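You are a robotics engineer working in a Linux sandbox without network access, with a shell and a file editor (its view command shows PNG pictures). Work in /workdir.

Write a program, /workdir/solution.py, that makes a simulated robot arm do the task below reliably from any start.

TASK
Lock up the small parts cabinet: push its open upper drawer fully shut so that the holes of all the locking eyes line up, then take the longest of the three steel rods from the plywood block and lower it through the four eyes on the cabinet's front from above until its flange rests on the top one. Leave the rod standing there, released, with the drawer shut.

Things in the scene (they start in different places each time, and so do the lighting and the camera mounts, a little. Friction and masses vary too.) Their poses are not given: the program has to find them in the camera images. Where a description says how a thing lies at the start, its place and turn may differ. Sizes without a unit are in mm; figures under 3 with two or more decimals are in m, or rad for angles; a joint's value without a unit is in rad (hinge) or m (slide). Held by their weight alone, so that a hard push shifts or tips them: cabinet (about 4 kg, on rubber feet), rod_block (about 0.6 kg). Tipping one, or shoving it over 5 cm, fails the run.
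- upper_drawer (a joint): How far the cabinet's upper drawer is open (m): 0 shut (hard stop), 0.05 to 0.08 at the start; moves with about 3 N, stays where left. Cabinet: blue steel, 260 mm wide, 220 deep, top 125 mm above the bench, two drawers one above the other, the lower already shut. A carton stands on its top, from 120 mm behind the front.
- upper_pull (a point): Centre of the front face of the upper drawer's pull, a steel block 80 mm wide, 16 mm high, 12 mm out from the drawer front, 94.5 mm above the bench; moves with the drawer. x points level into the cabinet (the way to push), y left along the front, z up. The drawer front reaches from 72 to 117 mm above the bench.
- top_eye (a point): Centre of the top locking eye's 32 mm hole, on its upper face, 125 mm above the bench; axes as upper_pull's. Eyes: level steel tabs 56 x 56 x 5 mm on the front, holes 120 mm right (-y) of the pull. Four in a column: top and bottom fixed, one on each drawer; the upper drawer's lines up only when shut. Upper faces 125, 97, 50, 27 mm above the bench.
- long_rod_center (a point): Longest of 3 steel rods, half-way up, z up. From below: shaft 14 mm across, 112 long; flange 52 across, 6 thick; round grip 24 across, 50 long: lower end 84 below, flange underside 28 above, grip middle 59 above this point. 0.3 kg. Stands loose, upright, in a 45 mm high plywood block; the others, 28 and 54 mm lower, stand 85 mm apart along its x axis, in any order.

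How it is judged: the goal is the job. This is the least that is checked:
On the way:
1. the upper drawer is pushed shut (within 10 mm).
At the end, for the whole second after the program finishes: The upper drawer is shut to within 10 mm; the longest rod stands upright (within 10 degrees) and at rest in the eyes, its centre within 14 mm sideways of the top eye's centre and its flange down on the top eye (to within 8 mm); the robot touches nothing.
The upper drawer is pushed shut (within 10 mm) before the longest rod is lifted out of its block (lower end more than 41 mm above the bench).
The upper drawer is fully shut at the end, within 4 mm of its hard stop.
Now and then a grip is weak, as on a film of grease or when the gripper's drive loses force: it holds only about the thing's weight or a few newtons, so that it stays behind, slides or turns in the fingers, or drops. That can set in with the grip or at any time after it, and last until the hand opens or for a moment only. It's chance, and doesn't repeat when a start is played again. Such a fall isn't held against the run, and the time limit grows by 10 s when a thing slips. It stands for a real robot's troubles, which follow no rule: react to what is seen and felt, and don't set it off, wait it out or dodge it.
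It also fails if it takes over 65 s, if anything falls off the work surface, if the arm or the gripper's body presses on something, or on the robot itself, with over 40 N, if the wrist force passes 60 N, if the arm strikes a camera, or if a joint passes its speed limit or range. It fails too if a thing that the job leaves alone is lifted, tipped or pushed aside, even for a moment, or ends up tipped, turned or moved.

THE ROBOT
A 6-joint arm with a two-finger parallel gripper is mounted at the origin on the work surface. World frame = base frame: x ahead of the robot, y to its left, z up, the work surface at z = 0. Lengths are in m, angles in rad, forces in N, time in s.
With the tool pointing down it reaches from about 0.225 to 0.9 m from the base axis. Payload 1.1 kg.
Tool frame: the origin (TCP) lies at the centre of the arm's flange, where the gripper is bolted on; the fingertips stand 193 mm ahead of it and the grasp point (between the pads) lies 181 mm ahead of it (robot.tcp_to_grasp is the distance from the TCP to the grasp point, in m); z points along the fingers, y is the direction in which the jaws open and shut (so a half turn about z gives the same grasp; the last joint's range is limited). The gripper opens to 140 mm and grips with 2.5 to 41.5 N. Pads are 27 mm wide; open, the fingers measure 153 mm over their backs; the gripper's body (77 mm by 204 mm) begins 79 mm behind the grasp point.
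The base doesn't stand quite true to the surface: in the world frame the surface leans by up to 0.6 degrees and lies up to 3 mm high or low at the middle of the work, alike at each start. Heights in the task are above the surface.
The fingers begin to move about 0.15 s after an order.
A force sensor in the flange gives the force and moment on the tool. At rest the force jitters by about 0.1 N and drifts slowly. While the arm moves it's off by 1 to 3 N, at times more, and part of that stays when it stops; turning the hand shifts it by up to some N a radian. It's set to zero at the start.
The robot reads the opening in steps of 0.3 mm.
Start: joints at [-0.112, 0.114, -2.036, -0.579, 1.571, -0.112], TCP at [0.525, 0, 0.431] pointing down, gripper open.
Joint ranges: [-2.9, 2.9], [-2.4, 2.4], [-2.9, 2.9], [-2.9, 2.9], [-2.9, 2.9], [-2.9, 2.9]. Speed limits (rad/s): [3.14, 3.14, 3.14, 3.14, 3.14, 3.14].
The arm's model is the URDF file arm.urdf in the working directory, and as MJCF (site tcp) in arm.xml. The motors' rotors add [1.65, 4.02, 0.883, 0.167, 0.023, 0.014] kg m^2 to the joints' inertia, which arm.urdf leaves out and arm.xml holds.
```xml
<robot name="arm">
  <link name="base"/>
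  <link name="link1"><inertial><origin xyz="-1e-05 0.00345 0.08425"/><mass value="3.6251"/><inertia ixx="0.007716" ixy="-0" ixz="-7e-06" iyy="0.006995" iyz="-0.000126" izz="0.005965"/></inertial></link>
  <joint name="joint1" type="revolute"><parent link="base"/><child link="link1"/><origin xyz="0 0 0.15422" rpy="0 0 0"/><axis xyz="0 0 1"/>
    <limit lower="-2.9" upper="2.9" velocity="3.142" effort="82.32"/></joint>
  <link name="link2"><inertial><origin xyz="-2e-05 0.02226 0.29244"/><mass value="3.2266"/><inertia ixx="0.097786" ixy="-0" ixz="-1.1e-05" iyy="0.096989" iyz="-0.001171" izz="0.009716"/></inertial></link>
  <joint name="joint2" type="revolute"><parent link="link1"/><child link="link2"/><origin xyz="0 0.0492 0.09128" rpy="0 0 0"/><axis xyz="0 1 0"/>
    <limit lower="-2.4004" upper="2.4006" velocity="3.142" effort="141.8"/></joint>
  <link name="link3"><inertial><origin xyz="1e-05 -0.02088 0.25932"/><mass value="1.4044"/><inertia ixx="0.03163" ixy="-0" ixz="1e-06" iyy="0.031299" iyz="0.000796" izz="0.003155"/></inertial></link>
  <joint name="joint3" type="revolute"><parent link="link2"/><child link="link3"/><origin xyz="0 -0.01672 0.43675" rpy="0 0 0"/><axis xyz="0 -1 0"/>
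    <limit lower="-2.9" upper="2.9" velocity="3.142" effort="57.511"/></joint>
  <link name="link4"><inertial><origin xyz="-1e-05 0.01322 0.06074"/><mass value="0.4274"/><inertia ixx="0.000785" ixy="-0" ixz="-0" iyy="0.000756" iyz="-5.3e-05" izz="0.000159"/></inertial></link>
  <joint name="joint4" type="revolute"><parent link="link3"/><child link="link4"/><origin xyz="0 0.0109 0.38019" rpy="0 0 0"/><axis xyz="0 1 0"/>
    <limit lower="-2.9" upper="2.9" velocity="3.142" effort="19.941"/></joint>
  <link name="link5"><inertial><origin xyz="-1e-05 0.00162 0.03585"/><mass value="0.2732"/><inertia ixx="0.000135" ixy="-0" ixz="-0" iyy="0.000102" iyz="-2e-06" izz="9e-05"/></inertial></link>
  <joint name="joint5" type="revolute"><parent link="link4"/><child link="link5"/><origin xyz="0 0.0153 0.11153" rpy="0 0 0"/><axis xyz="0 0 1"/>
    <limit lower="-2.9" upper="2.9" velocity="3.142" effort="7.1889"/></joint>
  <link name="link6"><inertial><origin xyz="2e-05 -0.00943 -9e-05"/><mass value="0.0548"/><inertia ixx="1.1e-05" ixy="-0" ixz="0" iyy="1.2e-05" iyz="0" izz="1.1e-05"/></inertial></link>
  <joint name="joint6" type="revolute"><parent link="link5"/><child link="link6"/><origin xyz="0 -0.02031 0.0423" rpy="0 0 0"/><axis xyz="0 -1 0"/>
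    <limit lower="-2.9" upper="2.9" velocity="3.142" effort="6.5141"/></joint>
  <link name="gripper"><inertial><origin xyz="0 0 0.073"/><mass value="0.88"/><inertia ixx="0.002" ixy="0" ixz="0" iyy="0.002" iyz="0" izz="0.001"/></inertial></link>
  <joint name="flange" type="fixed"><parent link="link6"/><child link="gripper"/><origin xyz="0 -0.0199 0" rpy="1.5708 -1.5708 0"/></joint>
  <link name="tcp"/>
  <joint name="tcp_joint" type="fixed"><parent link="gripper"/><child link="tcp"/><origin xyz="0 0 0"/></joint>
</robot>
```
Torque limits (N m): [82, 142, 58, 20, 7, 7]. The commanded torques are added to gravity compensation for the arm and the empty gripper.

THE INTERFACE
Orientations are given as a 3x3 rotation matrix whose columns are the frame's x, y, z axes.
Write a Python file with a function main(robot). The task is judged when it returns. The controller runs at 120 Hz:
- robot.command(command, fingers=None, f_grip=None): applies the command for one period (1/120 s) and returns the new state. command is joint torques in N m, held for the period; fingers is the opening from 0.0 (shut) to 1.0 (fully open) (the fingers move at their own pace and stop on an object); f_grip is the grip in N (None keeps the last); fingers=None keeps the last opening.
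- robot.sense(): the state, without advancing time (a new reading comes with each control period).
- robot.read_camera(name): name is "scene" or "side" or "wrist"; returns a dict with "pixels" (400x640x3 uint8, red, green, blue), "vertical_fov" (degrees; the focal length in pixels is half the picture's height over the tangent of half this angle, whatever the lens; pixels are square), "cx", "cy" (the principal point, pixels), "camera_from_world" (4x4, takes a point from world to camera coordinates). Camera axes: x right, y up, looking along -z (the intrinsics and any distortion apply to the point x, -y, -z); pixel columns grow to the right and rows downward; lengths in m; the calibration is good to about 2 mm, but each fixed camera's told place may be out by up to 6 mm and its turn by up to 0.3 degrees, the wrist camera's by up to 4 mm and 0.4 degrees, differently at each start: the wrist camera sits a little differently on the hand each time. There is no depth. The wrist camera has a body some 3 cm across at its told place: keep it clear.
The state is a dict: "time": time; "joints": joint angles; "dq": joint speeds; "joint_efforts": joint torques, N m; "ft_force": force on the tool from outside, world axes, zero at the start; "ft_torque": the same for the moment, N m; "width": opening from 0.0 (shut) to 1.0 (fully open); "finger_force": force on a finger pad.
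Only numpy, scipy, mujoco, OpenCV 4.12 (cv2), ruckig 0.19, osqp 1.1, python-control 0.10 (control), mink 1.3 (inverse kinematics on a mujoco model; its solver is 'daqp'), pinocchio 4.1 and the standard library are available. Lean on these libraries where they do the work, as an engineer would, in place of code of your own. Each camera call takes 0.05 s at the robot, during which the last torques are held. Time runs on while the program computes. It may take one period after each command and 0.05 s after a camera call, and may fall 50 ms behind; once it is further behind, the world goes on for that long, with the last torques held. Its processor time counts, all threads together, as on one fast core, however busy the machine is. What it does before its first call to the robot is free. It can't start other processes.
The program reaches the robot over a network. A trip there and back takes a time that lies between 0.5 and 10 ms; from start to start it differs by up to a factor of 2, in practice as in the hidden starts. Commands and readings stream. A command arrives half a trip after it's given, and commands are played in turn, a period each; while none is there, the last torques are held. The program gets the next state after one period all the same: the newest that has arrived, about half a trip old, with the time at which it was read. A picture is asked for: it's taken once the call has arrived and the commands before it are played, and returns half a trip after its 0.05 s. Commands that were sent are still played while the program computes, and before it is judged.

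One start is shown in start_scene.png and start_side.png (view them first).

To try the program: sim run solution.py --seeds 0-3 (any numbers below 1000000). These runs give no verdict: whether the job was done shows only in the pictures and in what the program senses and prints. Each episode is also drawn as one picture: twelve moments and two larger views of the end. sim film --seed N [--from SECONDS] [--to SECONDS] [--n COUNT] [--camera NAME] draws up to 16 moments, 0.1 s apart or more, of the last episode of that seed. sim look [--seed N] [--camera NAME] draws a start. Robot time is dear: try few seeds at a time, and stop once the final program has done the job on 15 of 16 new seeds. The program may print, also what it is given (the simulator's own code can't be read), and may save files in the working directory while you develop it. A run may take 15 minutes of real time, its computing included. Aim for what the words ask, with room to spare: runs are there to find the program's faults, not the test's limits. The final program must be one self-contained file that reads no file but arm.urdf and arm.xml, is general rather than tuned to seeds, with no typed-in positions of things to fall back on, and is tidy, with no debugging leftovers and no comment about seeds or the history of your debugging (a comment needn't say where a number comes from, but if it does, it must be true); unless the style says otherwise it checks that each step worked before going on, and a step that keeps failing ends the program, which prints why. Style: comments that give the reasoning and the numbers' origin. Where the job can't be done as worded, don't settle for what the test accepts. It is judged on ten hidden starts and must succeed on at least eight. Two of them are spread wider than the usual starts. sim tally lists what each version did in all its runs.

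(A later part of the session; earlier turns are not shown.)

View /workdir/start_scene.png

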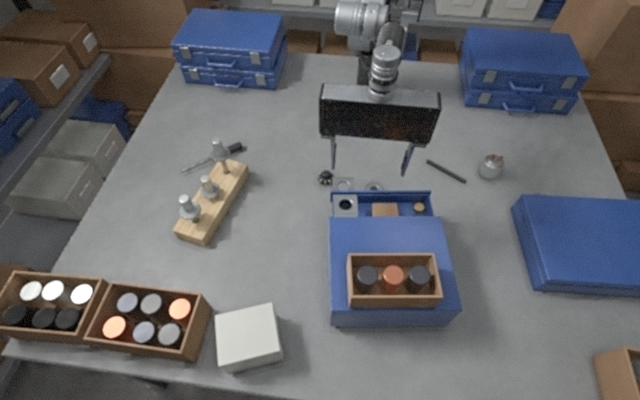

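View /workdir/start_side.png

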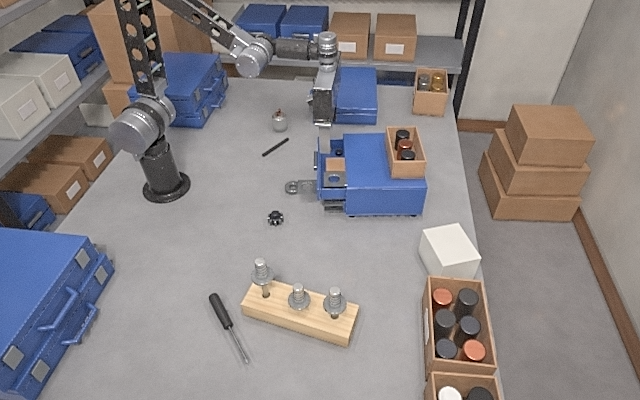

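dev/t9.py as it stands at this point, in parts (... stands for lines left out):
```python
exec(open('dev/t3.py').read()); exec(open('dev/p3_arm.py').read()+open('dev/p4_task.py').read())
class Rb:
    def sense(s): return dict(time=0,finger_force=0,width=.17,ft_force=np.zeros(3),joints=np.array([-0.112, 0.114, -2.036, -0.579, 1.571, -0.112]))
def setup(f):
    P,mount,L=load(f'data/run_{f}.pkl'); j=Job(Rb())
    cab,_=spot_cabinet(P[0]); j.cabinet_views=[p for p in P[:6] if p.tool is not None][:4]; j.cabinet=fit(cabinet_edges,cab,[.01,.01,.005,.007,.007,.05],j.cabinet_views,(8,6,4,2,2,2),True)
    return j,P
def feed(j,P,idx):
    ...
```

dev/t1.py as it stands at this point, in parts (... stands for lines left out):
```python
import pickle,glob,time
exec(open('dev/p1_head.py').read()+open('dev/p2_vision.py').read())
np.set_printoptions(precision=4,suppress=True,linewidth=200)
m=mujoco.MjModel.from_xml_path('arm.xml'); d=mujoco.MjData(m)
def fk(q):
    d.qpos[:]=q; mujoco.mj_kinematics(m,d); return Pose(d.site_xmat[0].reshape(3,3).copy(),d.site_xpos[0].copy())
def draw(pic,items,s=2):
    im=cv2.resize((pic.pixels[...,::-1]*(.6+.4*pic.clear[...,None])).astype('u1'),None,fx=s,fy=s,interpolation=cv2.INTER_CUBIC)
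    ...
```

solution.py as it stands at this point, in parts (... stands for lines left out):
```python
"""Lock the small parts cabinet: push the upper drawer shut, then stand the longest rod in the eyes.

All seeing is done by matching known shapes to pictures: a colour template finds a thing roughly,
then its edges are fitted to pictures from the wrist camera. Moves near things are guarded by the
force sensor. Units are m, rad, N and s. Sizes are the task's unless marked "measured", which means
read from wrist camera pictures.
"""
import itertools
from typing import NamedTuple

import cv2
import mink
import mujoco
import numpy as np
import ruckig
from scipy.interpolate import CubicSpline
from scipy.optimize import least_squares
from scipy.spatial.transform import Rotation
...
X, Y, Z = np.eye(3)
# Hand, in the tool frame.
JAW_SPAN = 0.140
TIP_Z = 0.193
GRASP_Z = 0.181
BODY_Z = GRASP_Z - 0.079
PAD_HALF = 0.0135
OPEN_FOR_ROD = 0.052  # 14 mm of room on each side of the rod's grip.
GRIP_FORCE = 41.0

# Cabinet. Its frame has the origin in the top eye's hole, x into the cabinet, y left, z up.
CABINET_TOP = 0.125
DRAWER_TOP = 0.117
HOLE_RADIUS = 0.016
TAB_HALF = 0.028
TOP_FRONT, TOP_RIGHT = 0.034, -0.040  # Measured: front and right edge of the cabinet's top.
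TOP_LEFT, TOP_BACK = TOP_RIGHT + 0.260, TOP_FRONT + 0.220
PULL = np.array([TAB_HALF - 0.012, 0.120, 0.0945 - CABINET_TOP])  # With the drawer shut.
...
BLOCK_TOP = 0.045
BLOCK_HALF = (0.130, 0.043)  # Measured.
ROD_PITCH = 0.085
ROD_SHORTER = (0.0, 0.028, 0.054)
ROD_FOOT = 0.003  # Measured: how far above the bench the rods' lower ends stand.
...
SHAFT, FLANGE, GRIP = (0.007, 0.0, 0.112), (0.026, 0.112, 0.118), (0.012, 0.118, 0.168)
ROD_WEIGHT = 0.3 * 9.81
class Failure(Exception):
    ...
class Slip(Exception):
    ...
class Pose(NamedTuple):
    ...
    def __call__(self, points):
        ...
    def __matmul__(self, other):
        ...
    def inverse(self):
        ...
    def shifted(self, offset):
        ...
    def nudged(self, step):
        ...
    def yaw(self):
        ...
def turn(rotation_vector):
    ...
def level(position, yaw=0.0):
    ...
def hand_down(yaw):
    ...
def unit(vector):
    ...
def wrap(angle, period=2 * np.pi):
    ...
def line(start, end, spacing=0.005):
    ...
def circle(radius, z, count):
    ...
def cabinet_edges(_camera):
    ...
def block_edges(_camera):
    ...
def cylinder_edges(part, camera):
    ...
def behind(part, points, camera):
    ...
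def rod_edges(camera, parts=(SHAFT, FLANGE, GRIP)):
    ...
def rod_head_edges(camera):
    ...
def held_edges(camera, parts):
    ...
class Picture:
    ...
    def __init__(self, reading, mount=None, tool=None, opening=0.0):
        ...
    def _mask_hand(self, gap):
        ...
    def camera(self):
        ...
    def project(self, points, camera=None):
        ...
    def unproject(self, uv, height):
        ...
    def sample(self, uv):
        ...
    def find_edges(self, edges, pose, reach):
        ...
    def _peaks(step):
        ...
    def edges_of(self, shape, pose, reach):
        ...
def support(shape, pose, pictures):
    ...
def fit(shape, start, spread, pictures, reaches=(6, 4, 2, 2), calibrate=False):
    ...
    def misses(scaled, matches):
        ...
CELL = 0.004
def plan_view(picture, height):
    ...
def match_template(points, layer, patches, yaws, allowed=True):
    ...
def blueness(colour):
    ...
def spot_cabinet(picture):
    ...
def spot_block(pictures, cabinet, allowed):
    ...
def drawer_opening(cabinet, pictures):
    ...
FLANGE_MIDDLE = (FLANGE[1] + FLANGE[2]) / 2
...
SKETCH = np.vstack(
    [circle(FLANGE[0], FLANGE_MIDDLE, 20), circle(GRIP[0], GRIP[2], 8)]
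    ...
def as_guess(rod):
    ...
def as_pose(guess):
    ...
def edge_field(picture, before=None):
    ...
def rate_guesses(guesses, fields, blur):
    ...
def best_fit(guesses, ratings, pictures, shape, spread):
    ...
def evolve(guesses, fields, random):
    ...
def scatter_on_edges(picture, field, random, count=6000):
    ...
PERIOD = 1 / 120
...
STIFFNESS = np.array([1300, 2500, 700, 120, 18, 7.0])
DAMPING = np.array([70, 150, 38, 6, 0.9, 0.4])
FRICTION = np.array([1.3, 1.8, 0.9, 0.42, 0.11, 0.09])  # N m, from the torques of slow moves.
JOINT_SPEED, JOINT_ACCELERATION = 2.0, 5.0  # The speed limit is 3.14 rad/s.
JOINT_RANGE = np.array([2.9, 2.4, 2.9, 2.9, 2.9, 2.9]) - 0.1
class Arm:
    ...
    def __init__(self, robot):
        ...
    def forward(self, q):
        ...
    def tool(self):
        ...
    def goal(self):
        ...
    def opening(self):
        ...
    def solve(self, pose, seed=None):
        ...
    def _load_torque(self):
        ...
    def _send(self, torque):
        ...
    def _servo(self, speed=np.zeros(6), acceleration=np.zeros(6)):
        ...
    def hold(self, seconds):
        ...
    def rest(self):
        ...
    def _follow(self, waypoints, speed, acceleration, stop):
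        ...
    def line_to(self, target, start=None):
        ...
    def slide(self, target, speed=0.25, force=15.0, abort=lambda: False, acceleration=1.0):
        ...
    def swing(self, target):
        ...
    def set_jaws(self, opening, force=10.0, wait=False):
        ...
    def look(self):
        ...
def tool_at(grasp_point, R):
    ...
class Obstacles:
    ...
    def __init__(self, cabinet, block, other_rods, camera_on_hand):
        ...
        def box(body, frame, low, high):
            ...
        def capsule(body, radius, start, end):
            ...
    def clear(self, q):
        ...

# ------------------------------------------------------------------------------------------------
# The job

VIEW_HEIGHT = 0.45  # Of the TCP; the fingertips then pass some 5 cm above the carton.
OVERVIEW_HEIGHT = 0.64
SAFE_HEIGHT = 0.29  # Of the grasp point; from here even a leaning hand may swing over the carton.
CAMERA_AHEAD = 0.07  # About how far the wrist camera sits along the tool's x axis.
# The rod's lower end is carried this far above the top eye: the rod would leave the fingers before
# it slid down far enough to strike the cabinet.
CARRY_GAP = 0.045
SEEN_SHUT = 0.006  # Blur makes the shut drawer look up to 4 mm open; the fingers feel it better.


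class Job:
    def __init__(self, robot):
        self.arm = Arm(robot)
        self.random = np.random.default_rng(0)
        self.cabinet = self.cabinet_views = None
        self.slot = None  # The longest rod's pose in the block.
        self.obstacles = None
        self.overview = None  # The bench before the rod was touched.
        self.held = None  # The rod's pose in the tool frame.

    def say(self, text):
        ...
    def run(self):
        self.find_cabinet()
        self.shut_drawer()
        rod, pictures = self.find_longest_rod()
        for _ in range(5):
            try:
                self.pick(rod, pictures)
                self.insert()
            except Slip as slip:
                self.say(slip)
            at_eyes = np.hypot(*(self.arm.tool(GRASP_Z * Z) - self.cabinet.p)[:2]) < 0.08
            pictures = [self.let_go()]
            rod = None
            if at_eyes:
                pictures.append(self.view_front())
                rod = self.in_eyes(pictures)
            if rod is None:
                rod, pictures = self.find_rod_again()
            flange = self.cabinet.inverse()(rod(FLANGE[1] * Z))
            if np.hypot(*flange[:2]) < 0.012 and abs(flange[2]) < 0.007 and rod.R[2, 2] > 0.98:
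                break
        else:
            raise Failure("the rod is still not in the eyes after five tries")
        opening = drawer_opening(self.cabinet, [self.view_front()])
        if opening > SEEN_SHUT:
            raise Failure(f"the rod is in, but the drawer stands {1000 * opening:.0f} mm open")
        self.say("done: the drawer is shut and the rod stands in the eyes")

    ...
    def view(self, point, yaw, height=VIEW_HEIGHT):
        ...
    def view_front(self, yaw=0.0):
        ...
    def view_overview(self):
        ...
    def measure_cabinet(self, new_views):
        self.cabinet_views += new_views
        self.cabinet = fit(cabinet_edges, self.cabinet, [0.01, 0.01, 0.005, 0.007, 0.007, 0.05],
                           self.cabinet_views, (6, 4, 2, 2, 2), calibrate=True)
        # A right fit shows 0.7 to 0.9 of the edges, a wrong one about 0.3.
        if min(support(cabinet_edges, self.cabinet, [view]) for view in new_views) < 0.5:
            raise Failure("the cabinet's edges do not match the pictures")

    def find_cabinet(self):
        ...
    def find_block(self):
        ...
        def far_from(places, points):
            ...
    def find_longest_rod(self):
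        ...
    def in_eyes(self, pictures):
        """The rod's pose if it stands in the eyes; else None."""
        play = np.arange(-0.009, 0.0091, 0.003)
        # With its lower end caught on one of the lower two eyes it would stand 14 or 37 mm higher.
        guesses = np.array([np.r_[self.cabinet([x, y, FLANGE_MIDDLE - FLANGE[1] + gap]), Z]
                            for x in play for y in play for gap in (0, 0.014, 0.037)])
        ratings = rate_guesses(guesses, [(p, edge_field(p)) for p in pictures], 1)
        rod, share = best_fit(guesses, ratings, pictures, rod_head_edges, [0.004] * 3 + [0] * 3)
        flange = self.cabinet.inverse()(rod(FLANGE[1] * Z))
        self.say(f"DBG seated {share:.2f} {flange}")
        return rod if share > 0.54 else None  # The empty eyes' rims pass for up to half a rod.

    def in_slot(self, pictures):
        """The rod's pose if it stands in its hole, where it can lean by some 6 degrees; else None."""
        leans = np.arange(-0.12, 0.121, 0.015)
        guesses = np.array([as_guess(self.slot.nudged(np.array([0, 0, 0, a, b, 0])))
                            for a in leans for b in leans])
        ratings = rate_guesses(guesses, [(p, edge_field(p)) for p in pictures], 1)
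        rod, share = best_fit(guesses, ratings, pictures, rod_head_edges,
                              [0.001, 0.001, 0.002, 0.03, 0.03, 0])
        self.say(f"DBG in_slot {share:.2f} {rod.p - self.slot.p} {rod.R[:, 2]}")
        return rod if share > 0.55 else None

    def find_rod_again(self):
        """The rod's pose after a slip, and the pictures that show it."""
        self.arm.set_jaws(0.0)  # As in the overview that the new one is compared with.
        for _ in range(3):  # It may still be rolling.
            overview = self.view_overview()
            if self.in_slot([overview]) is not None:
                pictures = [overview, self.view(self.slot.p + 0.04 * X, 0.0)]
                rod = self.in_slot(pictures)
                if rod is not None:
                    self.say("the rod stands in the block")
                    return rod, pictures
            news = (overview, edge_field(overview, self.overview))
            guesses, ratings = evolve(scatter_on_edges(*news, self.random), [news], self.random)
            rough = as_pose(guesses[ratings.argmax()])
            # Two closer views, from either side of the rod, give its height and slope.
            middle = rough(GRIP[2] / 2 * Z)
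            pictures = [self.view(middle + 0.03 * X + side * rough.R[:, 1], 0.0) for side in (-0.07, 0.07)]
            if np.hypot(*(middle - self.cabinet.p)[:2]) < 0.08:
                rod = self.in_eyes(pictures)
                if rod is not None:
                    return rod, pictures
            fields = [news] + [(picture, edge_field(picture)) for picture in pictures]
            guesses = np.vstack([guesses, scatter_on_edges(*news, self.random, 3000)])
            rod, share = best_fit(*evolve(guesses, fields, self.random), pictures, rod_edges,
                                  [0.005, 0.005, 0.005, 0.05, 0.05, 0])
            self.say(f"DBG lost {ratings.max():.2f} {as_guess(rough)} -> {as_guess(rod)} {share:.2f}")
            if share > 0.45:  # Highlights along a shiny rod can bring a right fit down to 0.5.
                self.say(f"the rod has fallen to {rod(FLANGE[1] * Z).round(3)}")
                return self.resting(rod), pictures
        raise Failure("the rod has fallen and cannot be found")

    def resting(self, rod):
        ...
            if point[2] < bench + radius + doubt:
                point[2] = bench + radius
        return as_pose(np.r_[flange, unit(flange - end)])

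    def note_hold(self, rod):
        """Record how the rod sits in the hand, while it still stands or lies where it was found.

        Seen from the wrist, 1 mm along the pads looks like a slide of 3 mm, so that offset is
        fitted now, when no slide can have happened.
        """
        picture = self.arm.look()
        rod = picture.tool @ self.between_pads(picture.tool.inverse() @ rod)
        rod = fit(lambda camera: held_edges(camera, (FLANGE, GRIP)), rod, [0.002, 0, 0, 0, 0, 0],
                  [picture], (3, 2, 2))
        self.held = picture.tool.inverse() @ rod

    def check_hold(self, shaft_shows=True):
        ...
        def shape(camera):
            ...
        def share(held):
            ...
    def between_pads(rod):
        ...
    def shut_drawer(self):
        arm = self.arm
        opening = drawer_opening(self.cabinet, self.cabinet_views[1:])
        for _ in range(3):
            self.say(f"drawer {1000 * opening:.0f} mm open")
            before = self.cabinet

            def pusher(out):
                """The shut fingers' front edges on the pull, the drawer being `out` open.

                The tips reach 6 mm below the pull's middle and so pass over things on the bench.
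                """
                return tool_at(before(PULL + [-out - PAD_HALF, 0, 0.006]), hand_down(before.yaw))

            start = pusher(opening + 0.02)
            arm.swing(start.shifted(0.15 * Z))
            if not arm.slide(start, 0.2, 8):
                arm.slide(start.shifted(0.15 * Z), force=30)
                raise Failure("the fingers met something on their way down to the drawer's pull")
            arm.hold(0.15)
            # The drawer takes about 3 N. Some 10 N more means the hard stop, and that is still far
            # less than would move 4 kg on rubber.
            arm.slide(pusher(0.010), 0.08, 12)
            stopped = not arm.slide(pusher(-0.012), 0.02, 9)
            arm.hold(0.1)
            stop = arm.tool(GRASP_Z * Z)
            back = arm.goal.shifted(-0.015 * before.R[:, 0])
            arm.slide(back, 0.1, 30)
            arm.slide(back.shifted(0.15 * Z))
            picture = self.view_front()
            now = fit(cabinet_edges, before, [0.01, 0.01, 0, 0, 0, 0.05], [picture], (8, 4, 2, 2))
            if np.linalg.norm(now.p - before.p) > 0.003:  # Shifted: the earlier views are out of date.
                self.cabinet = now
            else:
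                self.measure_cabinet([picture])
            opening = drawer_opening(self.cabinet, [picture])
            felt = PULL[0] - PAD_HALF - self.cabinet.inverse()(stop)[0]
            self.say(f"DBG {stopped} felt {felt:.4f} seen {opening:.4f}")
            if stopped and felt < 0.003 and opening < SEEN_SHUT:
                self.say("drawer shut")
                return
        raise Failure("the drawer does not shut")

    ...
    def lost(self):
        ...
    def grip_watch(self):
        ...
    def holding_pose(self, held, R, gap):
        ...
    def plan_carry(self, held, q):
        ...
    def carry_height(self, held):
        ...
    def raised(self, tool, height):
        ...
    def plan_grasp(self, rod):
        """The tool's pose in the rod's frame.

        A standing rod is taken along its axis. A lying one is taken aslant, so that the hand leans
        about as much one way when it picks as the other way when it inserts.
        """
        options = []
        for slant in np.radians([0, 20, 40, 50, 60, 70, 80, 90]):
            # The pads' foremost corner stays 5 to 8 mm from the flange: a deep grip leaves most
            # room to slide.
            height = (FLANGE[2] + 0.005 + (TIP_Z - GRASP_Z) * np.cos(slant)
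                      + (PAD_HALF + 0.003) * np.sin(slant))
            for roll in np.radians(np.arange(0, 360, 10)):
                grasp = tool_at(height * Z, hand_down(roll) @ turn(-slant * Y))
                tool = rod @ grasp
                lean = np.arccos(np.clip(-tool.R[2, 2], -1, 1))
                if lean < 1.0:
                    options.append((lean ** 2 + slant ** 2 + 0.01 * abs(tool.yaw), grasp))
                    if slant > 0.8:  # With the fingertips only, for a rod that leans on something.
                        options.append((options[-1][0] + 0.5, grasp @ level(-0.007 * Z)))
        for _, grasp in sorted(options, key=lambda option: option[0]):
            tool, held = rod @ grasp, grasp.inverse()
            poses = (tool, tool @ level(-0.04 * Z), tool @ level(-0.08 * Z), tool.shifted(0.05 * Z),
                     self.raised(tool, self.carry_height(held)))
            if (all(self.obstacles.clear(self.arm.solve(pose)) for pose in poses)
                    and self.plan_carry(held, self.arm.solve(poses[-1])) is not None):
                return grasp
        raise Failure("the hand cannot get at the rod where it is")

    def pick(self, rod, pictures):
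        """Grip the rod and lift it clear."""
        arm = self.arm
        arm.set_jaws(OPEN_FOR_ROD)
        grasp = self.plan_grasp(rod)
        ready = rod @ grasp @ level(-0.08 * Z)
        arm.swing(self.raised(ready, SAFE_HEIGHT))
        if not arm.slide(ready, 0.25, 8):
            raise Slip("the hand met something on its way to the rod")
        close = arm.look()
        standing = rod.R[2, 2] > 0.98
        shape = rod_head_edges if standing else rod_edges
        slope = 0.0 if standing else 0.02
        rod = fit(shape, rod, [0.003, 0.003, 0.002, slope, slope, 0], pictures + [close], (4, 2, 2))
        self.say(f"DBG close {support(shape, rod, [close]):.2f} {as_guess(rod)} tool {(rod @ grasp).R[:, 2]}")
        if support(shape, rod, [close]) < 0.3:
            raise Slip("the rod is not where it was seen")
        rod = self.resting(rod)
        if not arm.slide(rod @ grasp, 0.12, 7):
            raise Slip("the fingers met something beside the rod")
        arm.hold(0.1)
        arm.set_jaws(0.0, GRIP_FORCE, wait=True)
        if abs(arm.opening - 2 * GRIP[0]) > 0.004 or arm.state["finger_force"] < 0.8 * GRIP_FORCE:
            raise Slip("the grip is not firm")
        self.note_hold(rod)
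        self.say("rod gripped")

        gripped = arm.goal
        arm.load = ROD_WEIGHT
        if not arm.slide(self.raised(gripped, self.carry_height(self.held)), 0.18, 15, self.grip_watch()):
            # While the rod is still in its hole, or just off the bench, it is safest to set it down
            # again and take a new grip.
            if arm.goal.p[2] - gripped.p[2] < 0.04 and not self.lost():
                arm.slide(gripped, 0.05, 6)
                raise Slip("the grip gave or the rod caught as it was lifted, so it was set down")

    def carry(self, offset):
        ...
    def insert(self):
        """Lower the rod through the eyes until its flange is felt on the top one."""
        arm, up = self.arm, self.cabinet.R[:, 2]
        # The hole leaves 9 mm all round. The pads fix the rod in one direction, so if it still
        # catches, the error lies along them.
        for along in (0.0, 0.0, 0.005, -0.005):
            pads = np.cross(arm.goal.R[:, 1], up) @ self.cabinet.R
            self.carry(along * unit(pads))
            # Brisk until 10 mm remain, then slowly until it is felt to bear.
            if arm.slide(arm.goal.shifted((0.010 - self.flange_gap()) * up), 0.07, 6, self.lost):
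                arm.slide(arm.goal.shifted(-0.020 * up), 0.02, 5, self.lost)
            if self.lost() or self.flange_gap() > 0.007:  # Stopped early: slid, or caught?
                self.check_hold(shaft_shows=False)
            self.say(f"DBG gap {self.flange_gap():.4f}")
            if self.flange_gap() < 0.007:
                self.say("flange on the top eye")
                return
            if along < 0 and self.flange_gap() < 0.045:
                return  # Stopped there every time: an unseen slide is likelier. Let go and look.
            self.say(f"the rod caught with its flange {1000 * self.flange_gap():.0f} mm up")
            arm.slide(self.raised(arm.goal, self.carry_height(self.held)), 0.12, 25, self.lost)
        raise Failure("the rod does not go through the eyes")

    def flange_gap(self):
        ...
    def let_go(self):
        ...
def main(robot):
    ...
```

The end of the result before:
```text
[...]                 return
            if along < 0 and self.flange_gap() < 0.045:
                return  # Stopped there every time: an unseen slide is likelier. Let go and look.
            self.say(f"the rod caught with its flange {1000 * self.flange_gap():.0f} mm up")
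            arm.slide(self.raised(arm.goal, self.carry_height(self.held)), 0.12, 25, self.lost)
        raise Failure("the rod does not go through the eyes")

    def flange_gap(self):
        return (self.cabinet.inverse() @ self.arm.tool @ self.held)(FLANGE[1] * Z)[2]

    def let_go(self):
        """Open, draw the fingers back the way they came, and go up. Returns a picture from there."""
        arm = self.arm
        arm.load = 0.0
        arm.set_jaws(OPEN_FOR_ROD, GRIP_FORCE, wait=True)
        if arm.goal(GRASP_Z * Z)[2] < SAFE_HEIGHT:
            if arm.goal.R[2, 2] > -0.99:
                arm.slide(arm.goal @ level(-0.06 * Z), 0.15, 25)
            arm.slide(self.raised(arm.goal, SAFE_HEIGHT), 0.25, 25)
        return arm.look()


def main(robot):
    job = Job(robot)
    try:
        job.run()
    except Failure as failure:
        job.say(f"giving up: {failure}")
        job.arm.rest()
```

```bash
cd /workdir; python - <<'E'
s=open('dev/p4_task.py').read()
s=s.replace("def in_slot(self, pictures):","def in_slot(self, pictures, needed=0.55):").replace("return rod if share > 0.55 else None","return rod if share > needed else None")
s=s.replace("if self.in_slot([overview]) is not None:","if self.in_slot([overview], needed=0.4) is not None:  # A hint; a closer look decides.")
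s=s.replace('''        if abs(arm.opening - 2 * GRIP[0]) > 0.004 or arm.state["finger_force"] < 0.8 * GRIP_FORCE:
            raise Slip("the grip is not firm")
        self.note_hold(rod)
''','''        self.note_hold(rod)
        if abs(arm.opening - 2 * GRIP[0]) > 0.004 or arm.state["finger_force"] < 0.8 * GRIP_FORCE:
            raise Slip("the grip is not firm")
''')
a=s.index("            tool, held = rod @ grasp, grasp.inverse()"); b=s.index('    def pick(')
s=s[:a]+'''            if self.workable(rod @ grasp, grasp.inverse()):
                return grasp
        raise Failure("the hand cannot get at the rod where it is")

    def workable(self, tool, held):
        """Whether the arm can come down to a grasp, lift the rod and take it into the eyes."""
        if not self.obstacles.clear(self.arm.solve(tool)):
            return False
        ready = tool @ level(-APPROACH * Z)
        q = self.arm.solve(self.raised(ready, SAFE_HEIGHT))
        if q is None:
            return False
        for pose in (ready, tool, self.raised(tool, self.carry_height(held))):
            way = self.arm.line_to(pose, q)
            if way is None or not all(map(self.obstacles.clear, way)):
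                return False
            q = way[-1]
        return self.plan_carry(held, q) is not None

'''+s[b:]
s=s.replace("rod @ grasp @ level(-0.08 * Z)","rod @ grasp @ level(-APPROACH * Z)")
s=s.replace("CAMERA_AHEAD =","APPROACH = 0.08  # The last look at the rod is from this far back, with the fingertips still clear of it.\nCAMERA_AHEAD =",1)
s=s.replace("a wrong one about 0.3.","a wrong one 0.3 or less.").replace("a slide of 3 mm","a slide of 2 to 3 mm")
s=s.replace('''        flange = self.cabinet.inverse()(rod(FLANGE[1] * Z))
        self.say(f"DBG seated {share:.2f} {flange}")''','''        self.say(f"DBG seated {share:.2f} {self.cabinet.inverse()(rod(FLANGE[1] * Z))}")''')
s=s.replace('''        self.say("done: the drawer is shut and the rod stands in the eyes")''','''        self.say(f"done: drawer shut, rod in the eyes {1000 * np.hypot(*flange[:2]):.0f} mm off centre")''')
s=s.replace('''self.say("drawer shut")''','''self.say(f"drawer shut: its stop was felt {1000 * abs(felt):.1f} mm from where it should be")''')
s=s.replace("Stopped there every time: an unseen slide is likelier. Let go and look.","Last try, and well in: an unseen slide is likelier than a catch. Let go and look.")
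s=s.replace('''            if np.hypot(*flange[:2]) < 0.012 and''','''            # The hole allows 9 mm sideways, and the pictures give heights to about 5 mm.
            if np.hypot(*flange[:2]) < 0.012 and''')
s=s.replace("self.cabinet = self.cabinet_views = None\n","self.cabinet = None\n        self.cabinet_views = []\n")
open('dev/p4_task.py','w').write(s)
s=open('dev/p1_head.py').read()
s=s.replace('''force sensor. Units''','''force sensor. If the grip gives, the rod is set down, measured again in the hand or, if it has
fallen, searched for and picked up where it lies.

Units''').replace('''Units are m, rad, N and s. Sizes are the task's unless marked "measured", which means
read from wrist camera pictures.''','''Units are m, rad, N and s. Sizes are the task's unless marked "measured", which means read from
wrist camera pictures.''').replace("GRIP_FORCE = 41.0\n","GRIP_FORCE = 41.0  # Just under the gripper's most; steel takes no harm.\n")
open('dev/p1_head.py','w').write(s)
E
cat > dev/build.sh <<'E'
cd /workdir; cat dev/p1_head.py dev/p2_vision.py dev/p3_arm.py dev/p4_task.py > dev/full.py; grep -v '"DBG' dev/full.py > solution.py; cat dev/full.py dev/wrap.py > dev/logged.py; cat dev/logged.py dev/drop.py > dev/dropper.py
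E
sh dev/build.sh; awk 'length>110{print FILENAME": "FNR": "length}' solution.py; python -m pyflakes solution.py; grep -c DBG solution.py
cat > dev/t11.py <<'E'
sys=__import__('sys'); sys.argv.append('x'); exec(open('dev/t9.py').read())
for f in sorted(glob.glob('data/run_214[4-9]*')):
    j,P=setup(f[9:-4]); feed(j,P,[4,5,5,5]); r,_=j.find_longest_rod(); t=time.time(); g=j.plan_grasp(r); print(round(time.time()-t,2),g.R[:,2])
j,P=setup('214517367'); feed(j,P,[4,5,-3,-2,-1]); j.find_longest_rod(); r,_=j.find_rod_again(); t=time.time(); g=j.plan_grasp(r); print(time.time()-t,g.R[:,2])
E
python dev/t11.py | grep -v longest; sed -n '1,/^# The job/p' solution.py
```

```text
0
"""Lock the small parts cabinet: push the upper drawer shut, then stand the longest rod in the eyes.

All seeing is done by matching known shapes to pictures: a colour template finds a thing roughly,
then its edges are fitted to pictures from the wrist camera. Moves near things are guarded by the
force sensor. If the grip gives, the rod is set down, measured again in the hand or, if it has
fallen, searched for and picked up where it lies.

Units are m, rad, N and s. Sizes are the task's unless marked "measured", which means read from
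wrist camera pictures.
"""
import itertools
from typing import NamedTuple

import cv2
import mink
import mujoco
import numpy as np
import ruckig
from scipy.interpolate import CubicSpline
from scipy.optimize import least_squares
from scipy.spatial.transform import Rotation

cv2.setNumThreads(1)  # All threads' processor time counts, so more of them gain nothing.

X, Y, Z = np.eye(3)

# Hand, in the tool frame.
JAW_SPAN = 0.140
TIP_Z = 0.193
GRASP_Z = 0.181
BODY_Z = GRASP_Z - 0.079
PAD_HALF = 0.0135
OPEN_FOR_ROD = 0.052  # 14 mm of room on each side of the rod's grip.
GRIP_FORCE = 41.0  # Just under the gripper's most; steel takes no harm.

# Cabinet. Its frame has the origin in the top eye's hole, x into the cabinet, y left, z up.
CABINET_TOP = 0.125
DRAWER_TOP = 0.117
HOLE_RADIUS = 0.016
TAB_HALF = 0.028
TOP_FRONT, TOP_RIGHT = 0.034, -0.040  # Measured: front and right edge of the cabinet's top.
TOP_LEFT, TOP_BACK = TOP_RIGHT + 0.260, TOP_FRONT + 0.220
PULL = np.array([TAB_HALF - 0.012, 0.120, 0.0945 - CABINET_TOP])  # With the drawer shut.

# Block. Its frame has the origin in the middle of its top face, x along the row of rods.
BLOCK_TOP = 0.045
BLOCK_HALF = (0.130, 0.043)  # Measured.
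ROD_PITCH = 0.085
ROD_SHORTER = (0.0, 0.028, 0.054)
ROD_FOOT = 0.003  # Measured: how far above the bench the rods' lower ends stand.

# Longest rod. Its frame has the origin at the lower end, z along it. Parts: (radius, from, to).
SHAFT, FLANGE, GRIP = (0.007, 0.0, 0.112), (0.026, 0.112, 0.118), (0.012, 0.118, 0.168)
ROD_WEIGHT = 0.3 * 9.81


class Failure(Exception):
    """A step cannot be done; the message says why."""


class Slip(Exception):
    """The rod is not, or not well, in the hand and has to be found and gripped anew."""


class Pose(NamedTuple):
    """A rigid frame: rotation matrix and origin."""
    R: np.ndarray
    p: np.ndarray

    def __call__(self, points):
        return np.asarray(points) @ self.R.T + self.p

    def __matmul__(self, other):
        return Pose(self.R @ other.R, self(other.p))

    def inverse(self):
        return Pose(self.R.T, -self.p @ self.R)

    def shifted(self, offset):
        return Pose(self.R, self.p + offset)

    def nudged(self, step):
        """Shifted by step[:3] and turned by the rotation vector step[3:], in its own axes."""
        return self @ Pose(turn(step[3:]), step[:3])

    @property
    def yaw(self):
        return np.arctan2(self.R[1, 0], self.R[0, 0])


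def turn(rotation_vector):
    return cv2.Rodrigues(np.asarray(rotation_vector, float))[0]


def level(position, yaw=0.0):
    return Pose(turn(yaw * Z), np.asarray(position, float))


def hand_down(yaw):
    """Tool orientation with the fingers straight down."""
    return turn(yaw * Z) @ np.diag([1.0, -1.0, -1.0])


def unit(vector):
    return vector / np.linalg.norm(vector, axis=-1, keepdims=True)


def wrap(angle, period=2 * np.pi):
    return (angle + period / 2) % period - period / 2


# ------------------------------------------------------------------------------------------------
# Shapes. Each takes the camera's place in the shape's frame and returns points on the edges that
# show from there, with the edges' directions, as an (n, 6) array.

def line(start, end, spacing=0.005):
    start, end = np.array(start), np.array(end)
    count = max(2, int(np.linalg.norm(end - start) / spacing))
    points = start + np.outer((np.arange(count) + 0.5) / count, end - start)
    return np.hstack([points, np.tile(unit(end - start), (count, 1))])


def circle(radius, z, count):
    angle = np.arange(count) * 2 * np.pi / count
    c, s, zero = np.cos(angle), np.sin(angle), np.zeros(count)
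    return np.column_stack([radius * c, radius * s, zero + z, -s, c, zero])


def cabinet_edges(_camera):
    """The top eye and the part of the cabinet's top in front of the carton."""
    t, carton = TAB_HALF, TOP_FRONT + 0.090
    return np.vstack([
        circle(HOLE_RADIUS, 0.0, 36),
        line((-t, -t, 0), (-t, t, 0), 0.003),
        line((-t, t, 0), (t, t, 0), 0.003),
        line((-t, -t, 0), (t, -t, 0), 0.003),
        line((TOP_FRONT, TOP_RIGHT, 0), (TOP_FRONT, TOP_LEFT, 0)),
        line((TOP_FRONT, TOP_RIGHT, 0), (carton, TOP_RIGHT, 0)),
        line((TOP_FRONT, TOP_LEFT, 0), (carton, TOP_LEFT, 0))])


def block_edges(_camera):
    a, b = BLOCK_HALF
    corners = [(a, b, 0), (-a, b, 0), (-a, -b, 0), (a, -b, 0)]
    return np.vstack([line(corners[i - 1], corners[i]) for i in range(4)])


def cylinder_edges(part, camera):
    """The outline of one of the rod's parts, and the rim of the end that faces the camera."""
    radius, low, high = part
    edges = []
    for z, end_shows in ((low, camera[2] < low), (high, camera[2] > high)):
        rim = circle(radius, z, int(2 * np.pi * radius / 0.003))
        side_shows = rim[:, :2] @ camera[:2] > radius ** 2
        if not end_shows:
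            rim = rim[side_shows]
        elif part is FLANGE:
            rim = rim[~side_shows]  # Steel on steel and next to the outline: it would only confuse.
        edges.append(rim)
    distance = np.hypot(*camera[:2])
    if distance > 2 * radius:
        for side in (-1, 1):
            angle = np.arctan2(camera[1], camera[0]) + side * np.arccos(radius / distance)
            x, y = radius * np.cos(angle), radius * np.sin(angle)
            edges.append(line((x, y, low), (x, y, high), 0.003))
    return np.vstack(edges)


def behind(part, points, camera):
    """Which points a cylinder hides: those whose ray to the camera runs through it."""
    radius, low, high = part
    ray = camera - points
    ends = (np.array([[low], [high]]) - points[:, 2]) / (ray[:, 2] + 1e-9)
    first, last = np.maximum(ends.min(0), 0.0), np.minimum(ends.max(0), 1.0)
    nearest = -(points[:, :2] * ray[:, :2]).sum(1) / ((ray[:, :2] ** 2).sum(1) + 1e-12)
    nearest = np.clip(nearest, first, last)[:, None]
    return (last > first) & (np.linalg.norm(points[:, :2] + nearest * ray[:, :2], axis=1) < radius)


def rod_edges(camera, parts=(SHAFT, FLANGE, GRIP)):
    shown = []
    for part in parts:
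        edges = cylinder_edges(part, camera)
        for other in parts:
            if other is not part:
                edges = edges[~behind(other, edges[:, :3], camera)]
        shown.append(edges)
    return np.vstack(shown)


def rod_head_edges(camera):
    """Flange and grip: all that shows of a rod that stands in the block or in the eyes."""
    return rod_edges(camera, (FLANGE, GRIP))


def held_edges(camera, parts):
    """The edges that move when the rod slides or swings between the pads.

    The fingers and the grip's grooves would mimic the sides and the grip's root, so these are left
    out. The shaft's end counts threefold: it is small, yet says most about the swing.
    """
    edges = rod_edges(camera, parts)
    flange = np.isclose(np.hypot(edges[:, 0], edges[:, 1]), FLANGE[0])
    return np.repeat(edges, (flange | np.isclose(edges[:, 2], GRIP[2])) + 3 * np.isclose(edges[:, 2], 0), 0)


# ------------------------------------------------------------------------------------------------
# Pictures and fitting

class Picture:
    """One camera picture. For the wrist camera, `mount` corrects its told pose (see Pose.nudged)."""

    def __init__(self, reading, mount=None, tool=None, opening=0.0):
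        self.pixels = cv2.GaussianBlur(reading["pixels"].astype(np.float32), (0, 0), 0.7)
        height, width = self.pixels.shape[:2]
        self.focal = height / 2 / np.tan(np.radians(reading["vertical_fov"]) / 2)
        self.centre = np.array([reading["cx"], reading["cy"]]) - 0.5  # To OpenCV's pixel centres.
        told = np.asarray(reading["camera_from_world"])
        self.told = Pose(told[:3, :3], told[:3, 3]).inverse()
        self.mount = np.zeros(6) if mount is None else mount  # Shared, so calibration reaches all.
        self.tool = tool
        self.clear = np.zeros((height, width), np.uint8)
        self.clear[3:-3, 3:-3] = 1
        if tool is not None:
            self._mask_hand(opening / 2)

    def _mask_hand(self, gap):
        """Mark what the hand hides. The boxes enclose it as seen in the pictures."""
        boxes = [((-0.043, 0.043), (-0.11, 0.11), (0.04, 0.056))]
        for side in (-1, 1):
            boxes.append(((-0.016, 0.016), (side * gap, side * (gap + 0.042)), (0.06, BODY_Z + 0.002)))
            boxes.append(((-0.015, 0.015), (side * (gap - 0.001), side * (gap + 0.010)),
                          (BODY_Z, TIP_Z + 0.001)))
        for box in boxes:
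            corners = self.project(self.tool(list(itertools.product(*box))))
            cv2.fillConvexPoly(self.clear, cv2.convexHull(corners.astype(np.int32)), 0)

    @property
    def camera(self):
        return self.told.nudged(self.mount)

    def project(self, points, camera=None):
        local = (camera or self.camera).inverse()(points)
        depth = np.maximum(-local[..., 2:], 1e-3)
        return self.centre + self.focal * local[..., :2] * (1, -1) / depth

    def unproject(self, uv, height):
        """Where the rays through pixels reach a height."""
        camera, slope = self.camera, (uv - self.centre) / self.focal
        rays = np.stack([slope[..., 0], -slope[..., 1], -np.ones(slope.shape[:-1])], -1) @ camera.R.T
        return camera.p + rays * ((height - camera.p[2]) / rays[..., 2])[..., None]

    def sample(self, uv):
        """Colours at a 2-D array of pixel positions, and whether each is in clear view."""
        uv = uv.astype(np.float32)
        return (cv2.remap(self.pixels, uv, None, cv2.INTER_LINEAR),
                cv2.remap(self.clear, uv, None, cv2.INTER_NEAREST) > 0)

    def find_edges(self, edges, pose, reach):
        """Search across each model edge, `reach` pixels each way, for a step in colour.

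        Returns, for the points in clear view: the model points, the pixels found, the normals in
        the picture and a weight from 0 (no step) to 1 (a clear one).
        """
        points = pose(edges[:, :3])
        uv = self.project(points)
        along = unit(self.project(points + 1e-3 * edges[:, 3:] @ pose.R.T) - uv + 1e-9)
        normal = along[:, ::-1] * (1, -1)
        offsets = np.arange(-reach - 1, reach + 1.1, 0.5)
        across = uv[:, None] + offsets[None, :, None] * normal[:, None]
        samples = [self.sample(across + k * along[:, None]) for k in (-1, 0, 1)]  # Evens out noise.
        colour = sum(s[0] for s in samples) / 3
        step = np.linalg.norm(colour[:, 2:] - colour[:, :-2], axis=2)
        offsets = offsets[1:-1]
        rows = np.arange(len(uv))
        nearness = np.exp(-0.5 * (offsets / reach) ** 2)
        best = 1 + (np.sqrt(step) * nearness * self._peaks(step))[:, 1:-1].argmax(1)
        before, peak, after = (step[rows, best + k] for k in (-1, 0, 1))
        fraction = np.clip(0.5 * (before - after) / np.minimum(before - 2 * peak + after, -1e-6), -1, 1)
        found = uv + (offsets[best] + 0.5 * fraction)[:, None] * normal
        # Noise makes steps of up to about 3 grey levels a pixel; real edges mostly make over 10.
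        weight = np.clip((peak - 3) / 7, 0, 1) * (peak >= np.maximum(before, after))
        seen = samples[1][1][:, len(offsets) // 2 - 2:len(offsets) // 2 + 5].all(1)
        weight *= samples[1][1][rows, best + 1]
        return edges[seen, :3], found[seen], normal[seen], weight[seen]

    @staticmethod
    def _peaks(step):
        return step >= cv2.dilate(step, np.ones((1, 3), np.uint8))

    def edges_of(self, shape, pose, reach):
        return self.find_edges(shape(pose.inverse()(self.camera.p)), pose, reach)


def support(shape, pose, pictures):
    """The share of a shape's edges that the pictures show within about a pixel of their place."""
    votes = []
    for picture in pictures:
        points, found, _, weight = picture.edges_of(shape, pose, 2)
        miss = np.linalg.norm(found - picture.project(pose(points)), axis=1)
        votes.append(weight * np.exp(-0.5 * miss ** 2))
    votes = np.concatenate(votes)
    return votes.sum() / max(len(votes), 30)  # A few points in view prove nothing.


def fit(shape, start, spread, pictures, reaches=(6, 4, 2, 2), calibrate=False):
    """Move a shape from `start` until its edges lie on the pictures' edges.

    `spread` says how far each of the six coordinates of Pose.nudged may be out; 0 holds it fixed.
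    With `calibrate`, the wrist camera's mount is fitted too, which needs pictures with the hand
    turned in different ways.
    """
    mount = pictures[0].mount
    mount_spread = np.repeat([0.003, 0.005], 3)  # The task gives up to 4 mm and 0.007 rad.
    scale = np.r_[spread, mount_spread * calibrate]
    free = scale > 0
    values = np.r_[np.zeros(6), mount]

    def misses(scaled, matches):
        values[free] = scaled * scale[free]
        pose = start.nudged(values[:6])
        return np.concatenate([
            ((picture.project(pose(points), picture.told.nudged(values[6:])) - found) * normal).sum(1)
            for picture, (points, found, normal, _) in zip(pictures, matches)])

    scaled = values[free] / scale[free]
    for reach in reaches:
        matches = [picture.edges_of(shape, start.nudged(values[:6]), reach) for picture in pictures]
        weight = np.concatenate([match[3] for match in matches])
        # Cauchy weights keep stray edges from pulling. Neighbouring points err together, so each
        # counts as good to 2 pixels only.
        weight = np.sqrt(weight / (1 + (misses(scaled, matches) / (0.4 * reach)) ** 2)) / 2
        scaled = least_squares(lambda s: np.r_[weight * misses(s, matches), s], scaled,
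                               method="lm", xtol=1e-2, ftol=1e-2).x
        values[free] = scaled * scale[free]
        mount[:] = values[6:]
    return start.nudged(values[:6])


CELL = 0.004


def plan_view(picture, height):
    """The arm's reach as seen from straight above, true to scale for things at `height`."""
    x, y = np.meshgrid(np.arange(0.15, 1.0, CELL), np.arange(-0.62, 0.62, CELL), indexing="ij")
    points = np.dstack([x, y, np.full_like(x, height)])
    return (points, *picture.sample(picture.project(points)))


def match_template(points, layer, patches, yaws, allowed=True):
    """The level pose at which weighted rectangles (x0, x1, y0, y1, weight) sum highest on a layer."""
< truncated lines 353-468 >
...]), BLOCK_TOP)))
        old *= np.median(picture.pixels[::4, ::4] / (old[::4, ::4] + 1))  # The exposure may differ.
        change = np.abs(picture.pixels - old).max(2) * seen * picture.clear
        gain *= np.clip(cv2.GaussianBlur(change, (0, 0), 2) / 7 - 1, 0, 1)
    return (field * gain[..., None]).astype(np.float32)


def rate_guesses(guesses, fields, blur):
    """How well each guess's outline runs along the edges in (picture, edge field) pairs."""
    centre, axis = guesses[:, :3], guesses[:, 3:]
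    total = 0.0
    for picture, field in fields:
        sideways = unit(np.cross(axis, centre - picture.camera.p))
        frames = np.stack([sideways, np.cross(axis, sideways), axis], 1)
        points = centre[:, None] + SKETCH[:, :3] @ frames
        uv = picture.project(points)
        u, v = np.moveaxis(picture.project(points + 1e-3 * SKETCH[:, 3:] @ frames) - uv, 2, 0)
        seen = cv2.remap(cv2.GaussianBlur(field, (0, 0), blur), uv.astype(np.float32), None,
                         cv2.INTER_LINEAR)
        # Each point counts by the length of outline it stands for in the picture, or a guess seen
        # end-on could win by piling all its points on one edge.
        length = np.hypot(u, v) + 1e-9
        total += ((seen[..., 0] * (u * u - v * v) + seen[..., 1] * 2 * u * v)
                  / (length * length.max(1, keepdims=True))).mean(1)
    return total


def best_fit(guesses, ratings, pictures, shape, spread):
    """Fit the few best distinct guesses exactly. Returns the best pose and its support."""
    chosen = []
    for guess in guesses[np.argsort(-ratings)[:300]]:
        if len(chosen) < 4 and all(np.linalg.norm((guess - other) * [1, 1, 1, 0.1, 0.1, 0.1]) > 0.005
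                                   for other in chosen):
            chosen.append(guess)
    poses = [fit(shape, as_pose(guess), spread, pictures, (3, 2, 2)) for guess in chosen]
    return max(((pose, support(shape, pose, pictures)) for pose in poses), key=lambda pair: pair[1])


def evolve(guesses, fields, random):
    """Keep the best guesses and scatter new ones round them, ever more finely."""
    for blur, shift in ((3, 0.012), (2.5, 0.009), (2, 0.006), (1.5, 0.004), (1, 0.003), (1, 0.002)):
        best = guesses[np.argsort(-rate_guesses(guesses, fields, blur))[:80]]
        guesses = np.vstack([best, np.repeat(best, 12, 0)
                             + random.normal(size=(12 * len(best), 6)) * np.repeat([shift, 10 * shift], 3)])
        guesses[:, 3:] = unit(guesses[:, 3:])
        guesses[:, 2] = np.maximum(guesses[:, 2], FLANGE[0] - 0.006)  # Not into the bench.
    return guesses, rate_guesses(guesses, fields, 1)


def scatter_on_edges(picture, field, random, count=6000):
    """Guesses of a fallen rod with its flange on the rays through a field's edges."""
    strength = cv2.GaussianBlur(np.linalg.norm(field, axis=2), (0, 0), 3).astype(float) ** 2 + 1e-12
    row, column = np.unravel_index(
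        random.choice(strength.size, count, p=strength.ravel() / strength.sum()), strength.shape)
    # Most lie flat, on flange and lower end; the others lean on something or lie on top of it.
    flat = random.random(count) < 0.6
    height = np.where(flat, FLANGE[0], random.uniform(FLANGE[0], CABINET_TOP + 0.04, count))
    rise = np.where(flat, (FLANGE[0] - SHAFT[0]) / SHAFT[2], random.uniform(-0.5, 1.4, count))
    heading = random.uniform(0, 2 * np.pi, count)
    centres = picture.unproject(np.column_stack([column, row]), height)
    return np.column_stack([centres, np.cos(rise) * np.cos(heading), np.cos(rise) * np.sin(heading),
                            np.sin(rise)])


# ------------------------------------------------------------------------------------------------
# The arm

PERIOD = 1 / 120
# The damping gains are about 27 rad/s times each joint's inertia, which leaves phase margin for
# some 20 ms of network and sampling delay.
STIFFNESS = np.array([1300, 2500, 700, 120, 18, 7.0])
DAMPING = np.array([70, 150, 38, 6, 0.9, 0.4])
FRICTION = np.array([1.3, 1.8, 0.9, 0.42, 0.11, 0.09])  # N m, from the torques of slow moves.
JOINT_SPEED, JOINT_ACCELERATION = 2.0, 5.0  # The speed limit is 3.14 rad/s.
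JOINT_RANGE = np.array([2.9, 2.4, 2.9, 2.9, 2.9, 2.9]) - 0.1


class Arm:
    """Joint servo, straight and joint-space moves with a force guard, gripper and cameras."""

    def __init__(self, robot):
        self.robot = robot
        self.model = mujoco.MjModel.from_xml_path("arm.xml")
        self.model.opt.gravity[:] = 0  # The robot adds gravity compensation itself.
        self.data = mujoco.MjData(self.model)
        self.configuration = mink.Configuration(self.model)
        self.task = mink.FrameTask("tcp", "site", position_cost=1.0, orientation_cost=0.3)
        self.mount = np.zeros(6)
        self.integral = np.zeros(6)
        self.load = 0.0  # Weight carried.
        self.fingers, self.grip_force = 1.0, 10.0
        self.state = robot.sense()
        self.force = np.array(self.state["ft_force"])
        self.home = np.array(self.state["joints"])
        self.q = self.home.copy()  # Where the servo is told to be.

    def forward(self, q):
        self.data.qpos[:] = q
        mujoco.mj_kinematics(self.model, self.data)
        return Pose(self.data.site_xmat[0].reshape(3, 3).copy(), self.data.site_xpos[0].copy())

    @property
    def tool(self):
        return self.forward(self.state["joints"])

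    @property
    def goal(self):
        return self.forward(self.q)

    @property
    def opening(self):
        return self.state["width"] * JAW_SPAN

    def solve(self, pose, seed=None):
        """Joint angles for a tool pose, or None. Without a seed: the elbow-up posture of the start."""
        if seed is None:
            seed = self.home.copy()
            seed[0] = np.arctan2(pose.p[1], pose.p[0])
            seed[5] = wrap(seed[0] - np.arctan2(pose.R[0, 1], -pose.R[1, 1]))
        self.configuration.update(seed)
        self.task.set_target(mink.SE3.from_rotation_and_translation(
            mink.SO3.from_matrix(pose.R), pose.p))
        for _ in range(30):
            step = mink.solve_ik(self.configuration, [self.task], 1.0, "daqp", 1e-8, limits=[])
            size = np.abs(step).max()
            self.configuration.integrate_inplace(step, min(1.0, 0.4 / max(size, 1e-9)))
            if size < 1e-3:
                q = self.configuration.q.copy()
                return q if np.all(np.abs(q) < JOINT_RANGE) else None
        return None

    def _load_torque(self):
        point = self.tool(GRASP_Z * Z)
        mujoco.mj_comPos(self.model, self.data)
        jacobian = np.zeros((3, 6))
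        mujoco.mj_jac(self.model, self.data, jacobian, None, point, self.model.body("gripper").id)
        return self.load * jacobian[2]

    def _send(self, torque):
        self.state = self.robot.command(torque + self._load_torque(), fingers=self.fingers,
                                        f_grip=self.grip_force)
        self.force = self.force + 0.4 * (self.state["ft_force"] - self.force)

    def _servo(self, speed=np.zeros(6), acceleration=np.zeros(6)):
        error = self.q - self.state["joints"]
        # The integral only has to beat friction; capped there, it cannot build up in a contact.
        self.integral = np.clip(self.integral + 5 * PERIOD * STIFFNESS * error,
                                -1.5 * FRICTION, 1.5 * FRICTION)
        self.data.qpos[:], self.data.qvel[:], self.data.qacc[:] = self.q, speed, acceleration
        mujoco.mj_inverse(self.model, self.data)
        self._send(self.data.qfrc_inverse + STIFFNESS * error + DAMPING * (speed - self.state["dq"])
                   + self.integral + 0.8 * FRICTION * np.tanh(speed / 0.01))

    def hold(self, seconds):
        for _ in range(round(seconds / PERIOD)):
            self._servo()

    def rest(self):
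        """Come to a stand and leave the arm to its joints' friction.

        The last torques stay on while the program computes, so they must not make it creep.
        """
        for _ in range(60):
            if np.abs(self.state["dq"]).max() < 0.01:
                break
            self._servo()
        self.integral[:] = 0
        self._send(np.zeros(6))

    def _follow(self, waypoints, speed, acceleration, stop):
        """Follow a joint path; brake and return False if `stop()` comes true on the way."""
        knots = np.linspace(0, 1, len(waypoints))
        path = CubicSpline(knots, waypoints)
        tips = np.array([self.forward(q)(GRASP_Z * Z) for q in waypoints])
        length = np.linalg.norm(np.diff(tips, axis=0), axis=1).sum() + 1e-6
        sweep = np.abs(path(knots, 1)).max() + 1e-6
        timing, request, now = ruckig.Ruckig(1, PERIOD), ruckig.InputParameter(1), ruckig.OutputParameter(1)
        limit = min(acceleration / length, JOINT_ACCELERATION / sweep, 100.0)
        request.target_position = [1.0]
        request.max_velocity = [min(speed / length, JOINT_SPEED / sweep, 10.0)]
        request.max_acceleration, request.max_jerk = [limit], [8 * limit]
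        self.state = self.robot.sense()
        arrived, result = True, ruckig.Result.Working
        while result == ruckig.Result.Working:
            if arrived and stop():
                arrived = False
                request.control_interface = ruckig.ControlInterface.Velocity
                request.max_acceleration, request.max_jerk = [2 * limit], [80 * limit]
            result = timing.update(request, now)
            now.pass_to_input(request)
            s, rate, change = now.new_position[0], now.new_velocity[0], now.new_acceleration[0]
            self.q = path(s)
            self._servo(path(s, 1) * rate, path(s, 1) * change + path(s, 2) * rate ** 2)
        return arrived

    def line_to(self, target, start=None):
        """Joint waypoints that take the grasp point straight to a tool pose, or None."""
        path = [self.q if start is None else start]
        origin = self.forward(path[0])
        a, b = origin(GRASP_Z * Z), target(GRASP_Z * Z)
        twist = Rotation.from_matrix(target.R @ origin.R.T).as_rotvec()
        count = 2 + int(np.linalg.norm(b - a) / 0.04 + np.linalg.norm(twist) / 0.3)
        for s in np.arange(1, count + 1) / count:
            path.append(self.solve(tool_at(a + s * (b - a), turn(s * twist) @ origin.R), path[-1]))
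            if path[-1] is None:
                return None
        return path

    def slide(self, target, speed=0.25, force=15.0, abort=lambda: False, acceleration=1.0):
        """Move straight. Returns False if the force changed by over `force`, or `abort()` said so.

        The sensor's zero wanders, so forces count from the reading at the start of the move.
        """
        path = self.line_to(target)
        if path is None:
            raise Failure(f"{target.p.round(3)} is out of the arm's reach")
        zero = self.force
        return self._follow(path, speed, acceleration,
                            lambda: np.linalg.norm(self.force - zero) > force or abort())

    def swing(self, target):
        """Move in joint space, for use above everything."""
        q = self.solve(target)
        if q is None:
            raise Failure(f"{target.p.round(3)} is out of the arm's reach")
        self._follow(np.linspace(self.q, q, 6), 0.6, 2.0, lambda: False)

    def set_jaws(self, opening, force=10.0, wait=False):
        self.fingers, self.grip_force = opening / JAW_SPAN, force
        if wait:
            self.hold(0.25)  # The fingers start about 0.15 s after the order.
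            for _ in range(30):
                before = self.opening
                self.hold(0.05)
                if abs(self.opening - before) < 0.0005:
                    break

    def look(self):
        self.hold(0.1)
        self.rest()
        reading = self.robot.read_camera("wrist")
        self.state = self.robot.sense()
        return Picture(reading, self.mount, self.tool, self.opening)


def tool_at(grasp_point, R):
    return Pose(R, grasp_point - GRASP_Z * R[:, 2])


class Obstacles:
    """Simple solids for the hand, the wrist and the things found, for choosing where the hand fits."""

    def __init__(self, cabinet, block, other_rods, camera_on_hand):
        spec = mujoco.MjSpec.from_file("arm.xml")
        kinds = mujoco.mjtGeom

        def box(body, frame, low, high):
            quaternion = Rotation.from_matrix(frame.R).as_quat(scalar_first=True)
            return body.add_geom(type=kinds.mjGEOM_BOX, pos=frame(np.add(low, high) / 2),
                                 quat=quaternion, size=np.subtract(high, low) / 2)

        def capsule(body, radius, start, end):
            return body.add_geom(type=kinds.mjGEOM_CAPSULE, size=[radius, 0, 0], fromto=[*start, *end])

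        world, hand, origin = spec.worldbody, spec.body("gripper"), level(np.zeros(3))
        things = [
            box(world, origin, (-1, -1, -0.1), (2, 1, 0)),
            box(world, cabinet, (PULL[0], TOP_RIGHT, -CABINET_TOP), (TOP_BACK, TOP_LEFT, 0)),
            box(world, cabinet, (-TAB_HALF, -TAB_HALF, 0.02 - CABINET_TOP), (TAB_HALF, TAB_HALF, 0)),
            # The carton; its height is judged from the pictures, generously.
            box(world, cabinet, (TOP_FRONT + 0.11, TOP_RIGHT, 0), (TOP_BACK, TOP_LEFT, 0.09)),
            box(world, block, (-BLOCK_HALF[0], -BLOCK_HALF[1], -BLOCK_TOP), (*BLOCK_HALF, 0)),
            capsule(spec.body("link3"), 0.035, (0, 0, 0), (0, 0, 0.33))]
        for rod in other_rods:
            things += [box(world, rod, (-r, -r, low), (r, r, high)) for r, low, high in (FLANGE, GRIP)]
        gap = OPEN_FOR_ROD / 2
        parts = [  # The gripper's body has 5 mm added all round.
            box(hand, origin, (-0.044, -0.107, 0), (0.044, 0.107, BODY_Z + 0.005)),
            box(hand, origin, (-PAD_HALF, gap, BODY_Z), (PAD_HALF, gap + 0.007, TIP_Z)),
            box(hand, origin, (-PAD_HALF, -gap - 0.007, BODY_Z), (PAD_HALF, -gap, TIP_Z)),
            hand.add_geom(size=[0.03, 0, 0], pos=camera_on_hand)]
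        wrist = capsule(spec.body("link4"), 0.06, (0, 0, 0), (0, 0, 0.15))
        self.model = spec.compile()
        self.data = mujoco.MjData(self.model)
        self.pairs = [(a.id, b.id) for a in parts for b in things] + [
            (wrist.id, thing.id) for thing in things if thing.parent.name == "world"]

    def clear(self, q):
        """Whether the joint angles exist and keep 4 mm from everything."""
        if q is None:
            return False
        self.data.qpos[:] = q
        mujoco.mj_kinematics(self.model, self.data)
        return all(mujoco.mj_geomDistance(self.model, self.data, a, b, 0.01, None) > 0.004
                   for a, b in self.pairs)


# ------------------------------------------------------------------------------------------------
# The job
Traceback (most recent call last):
  File "/workdir/dev/t11.py", line 3, in <module>
    j,P=setup(f[9:-4]); feed(j,P,[4,5,5,5]); r,_=j.find_longest_rod(); t=time.time(); g=j.plan_grasp(r); print(round(time.time()-t,2),g.R[:,2])
        ~~~~~^^^^^^^^^
  File "<string>", line 6, in setup
  File "<string>", line 328, in fit
AttributeError: 'numpy.ndarray' object has no attribute 'nudged'
```

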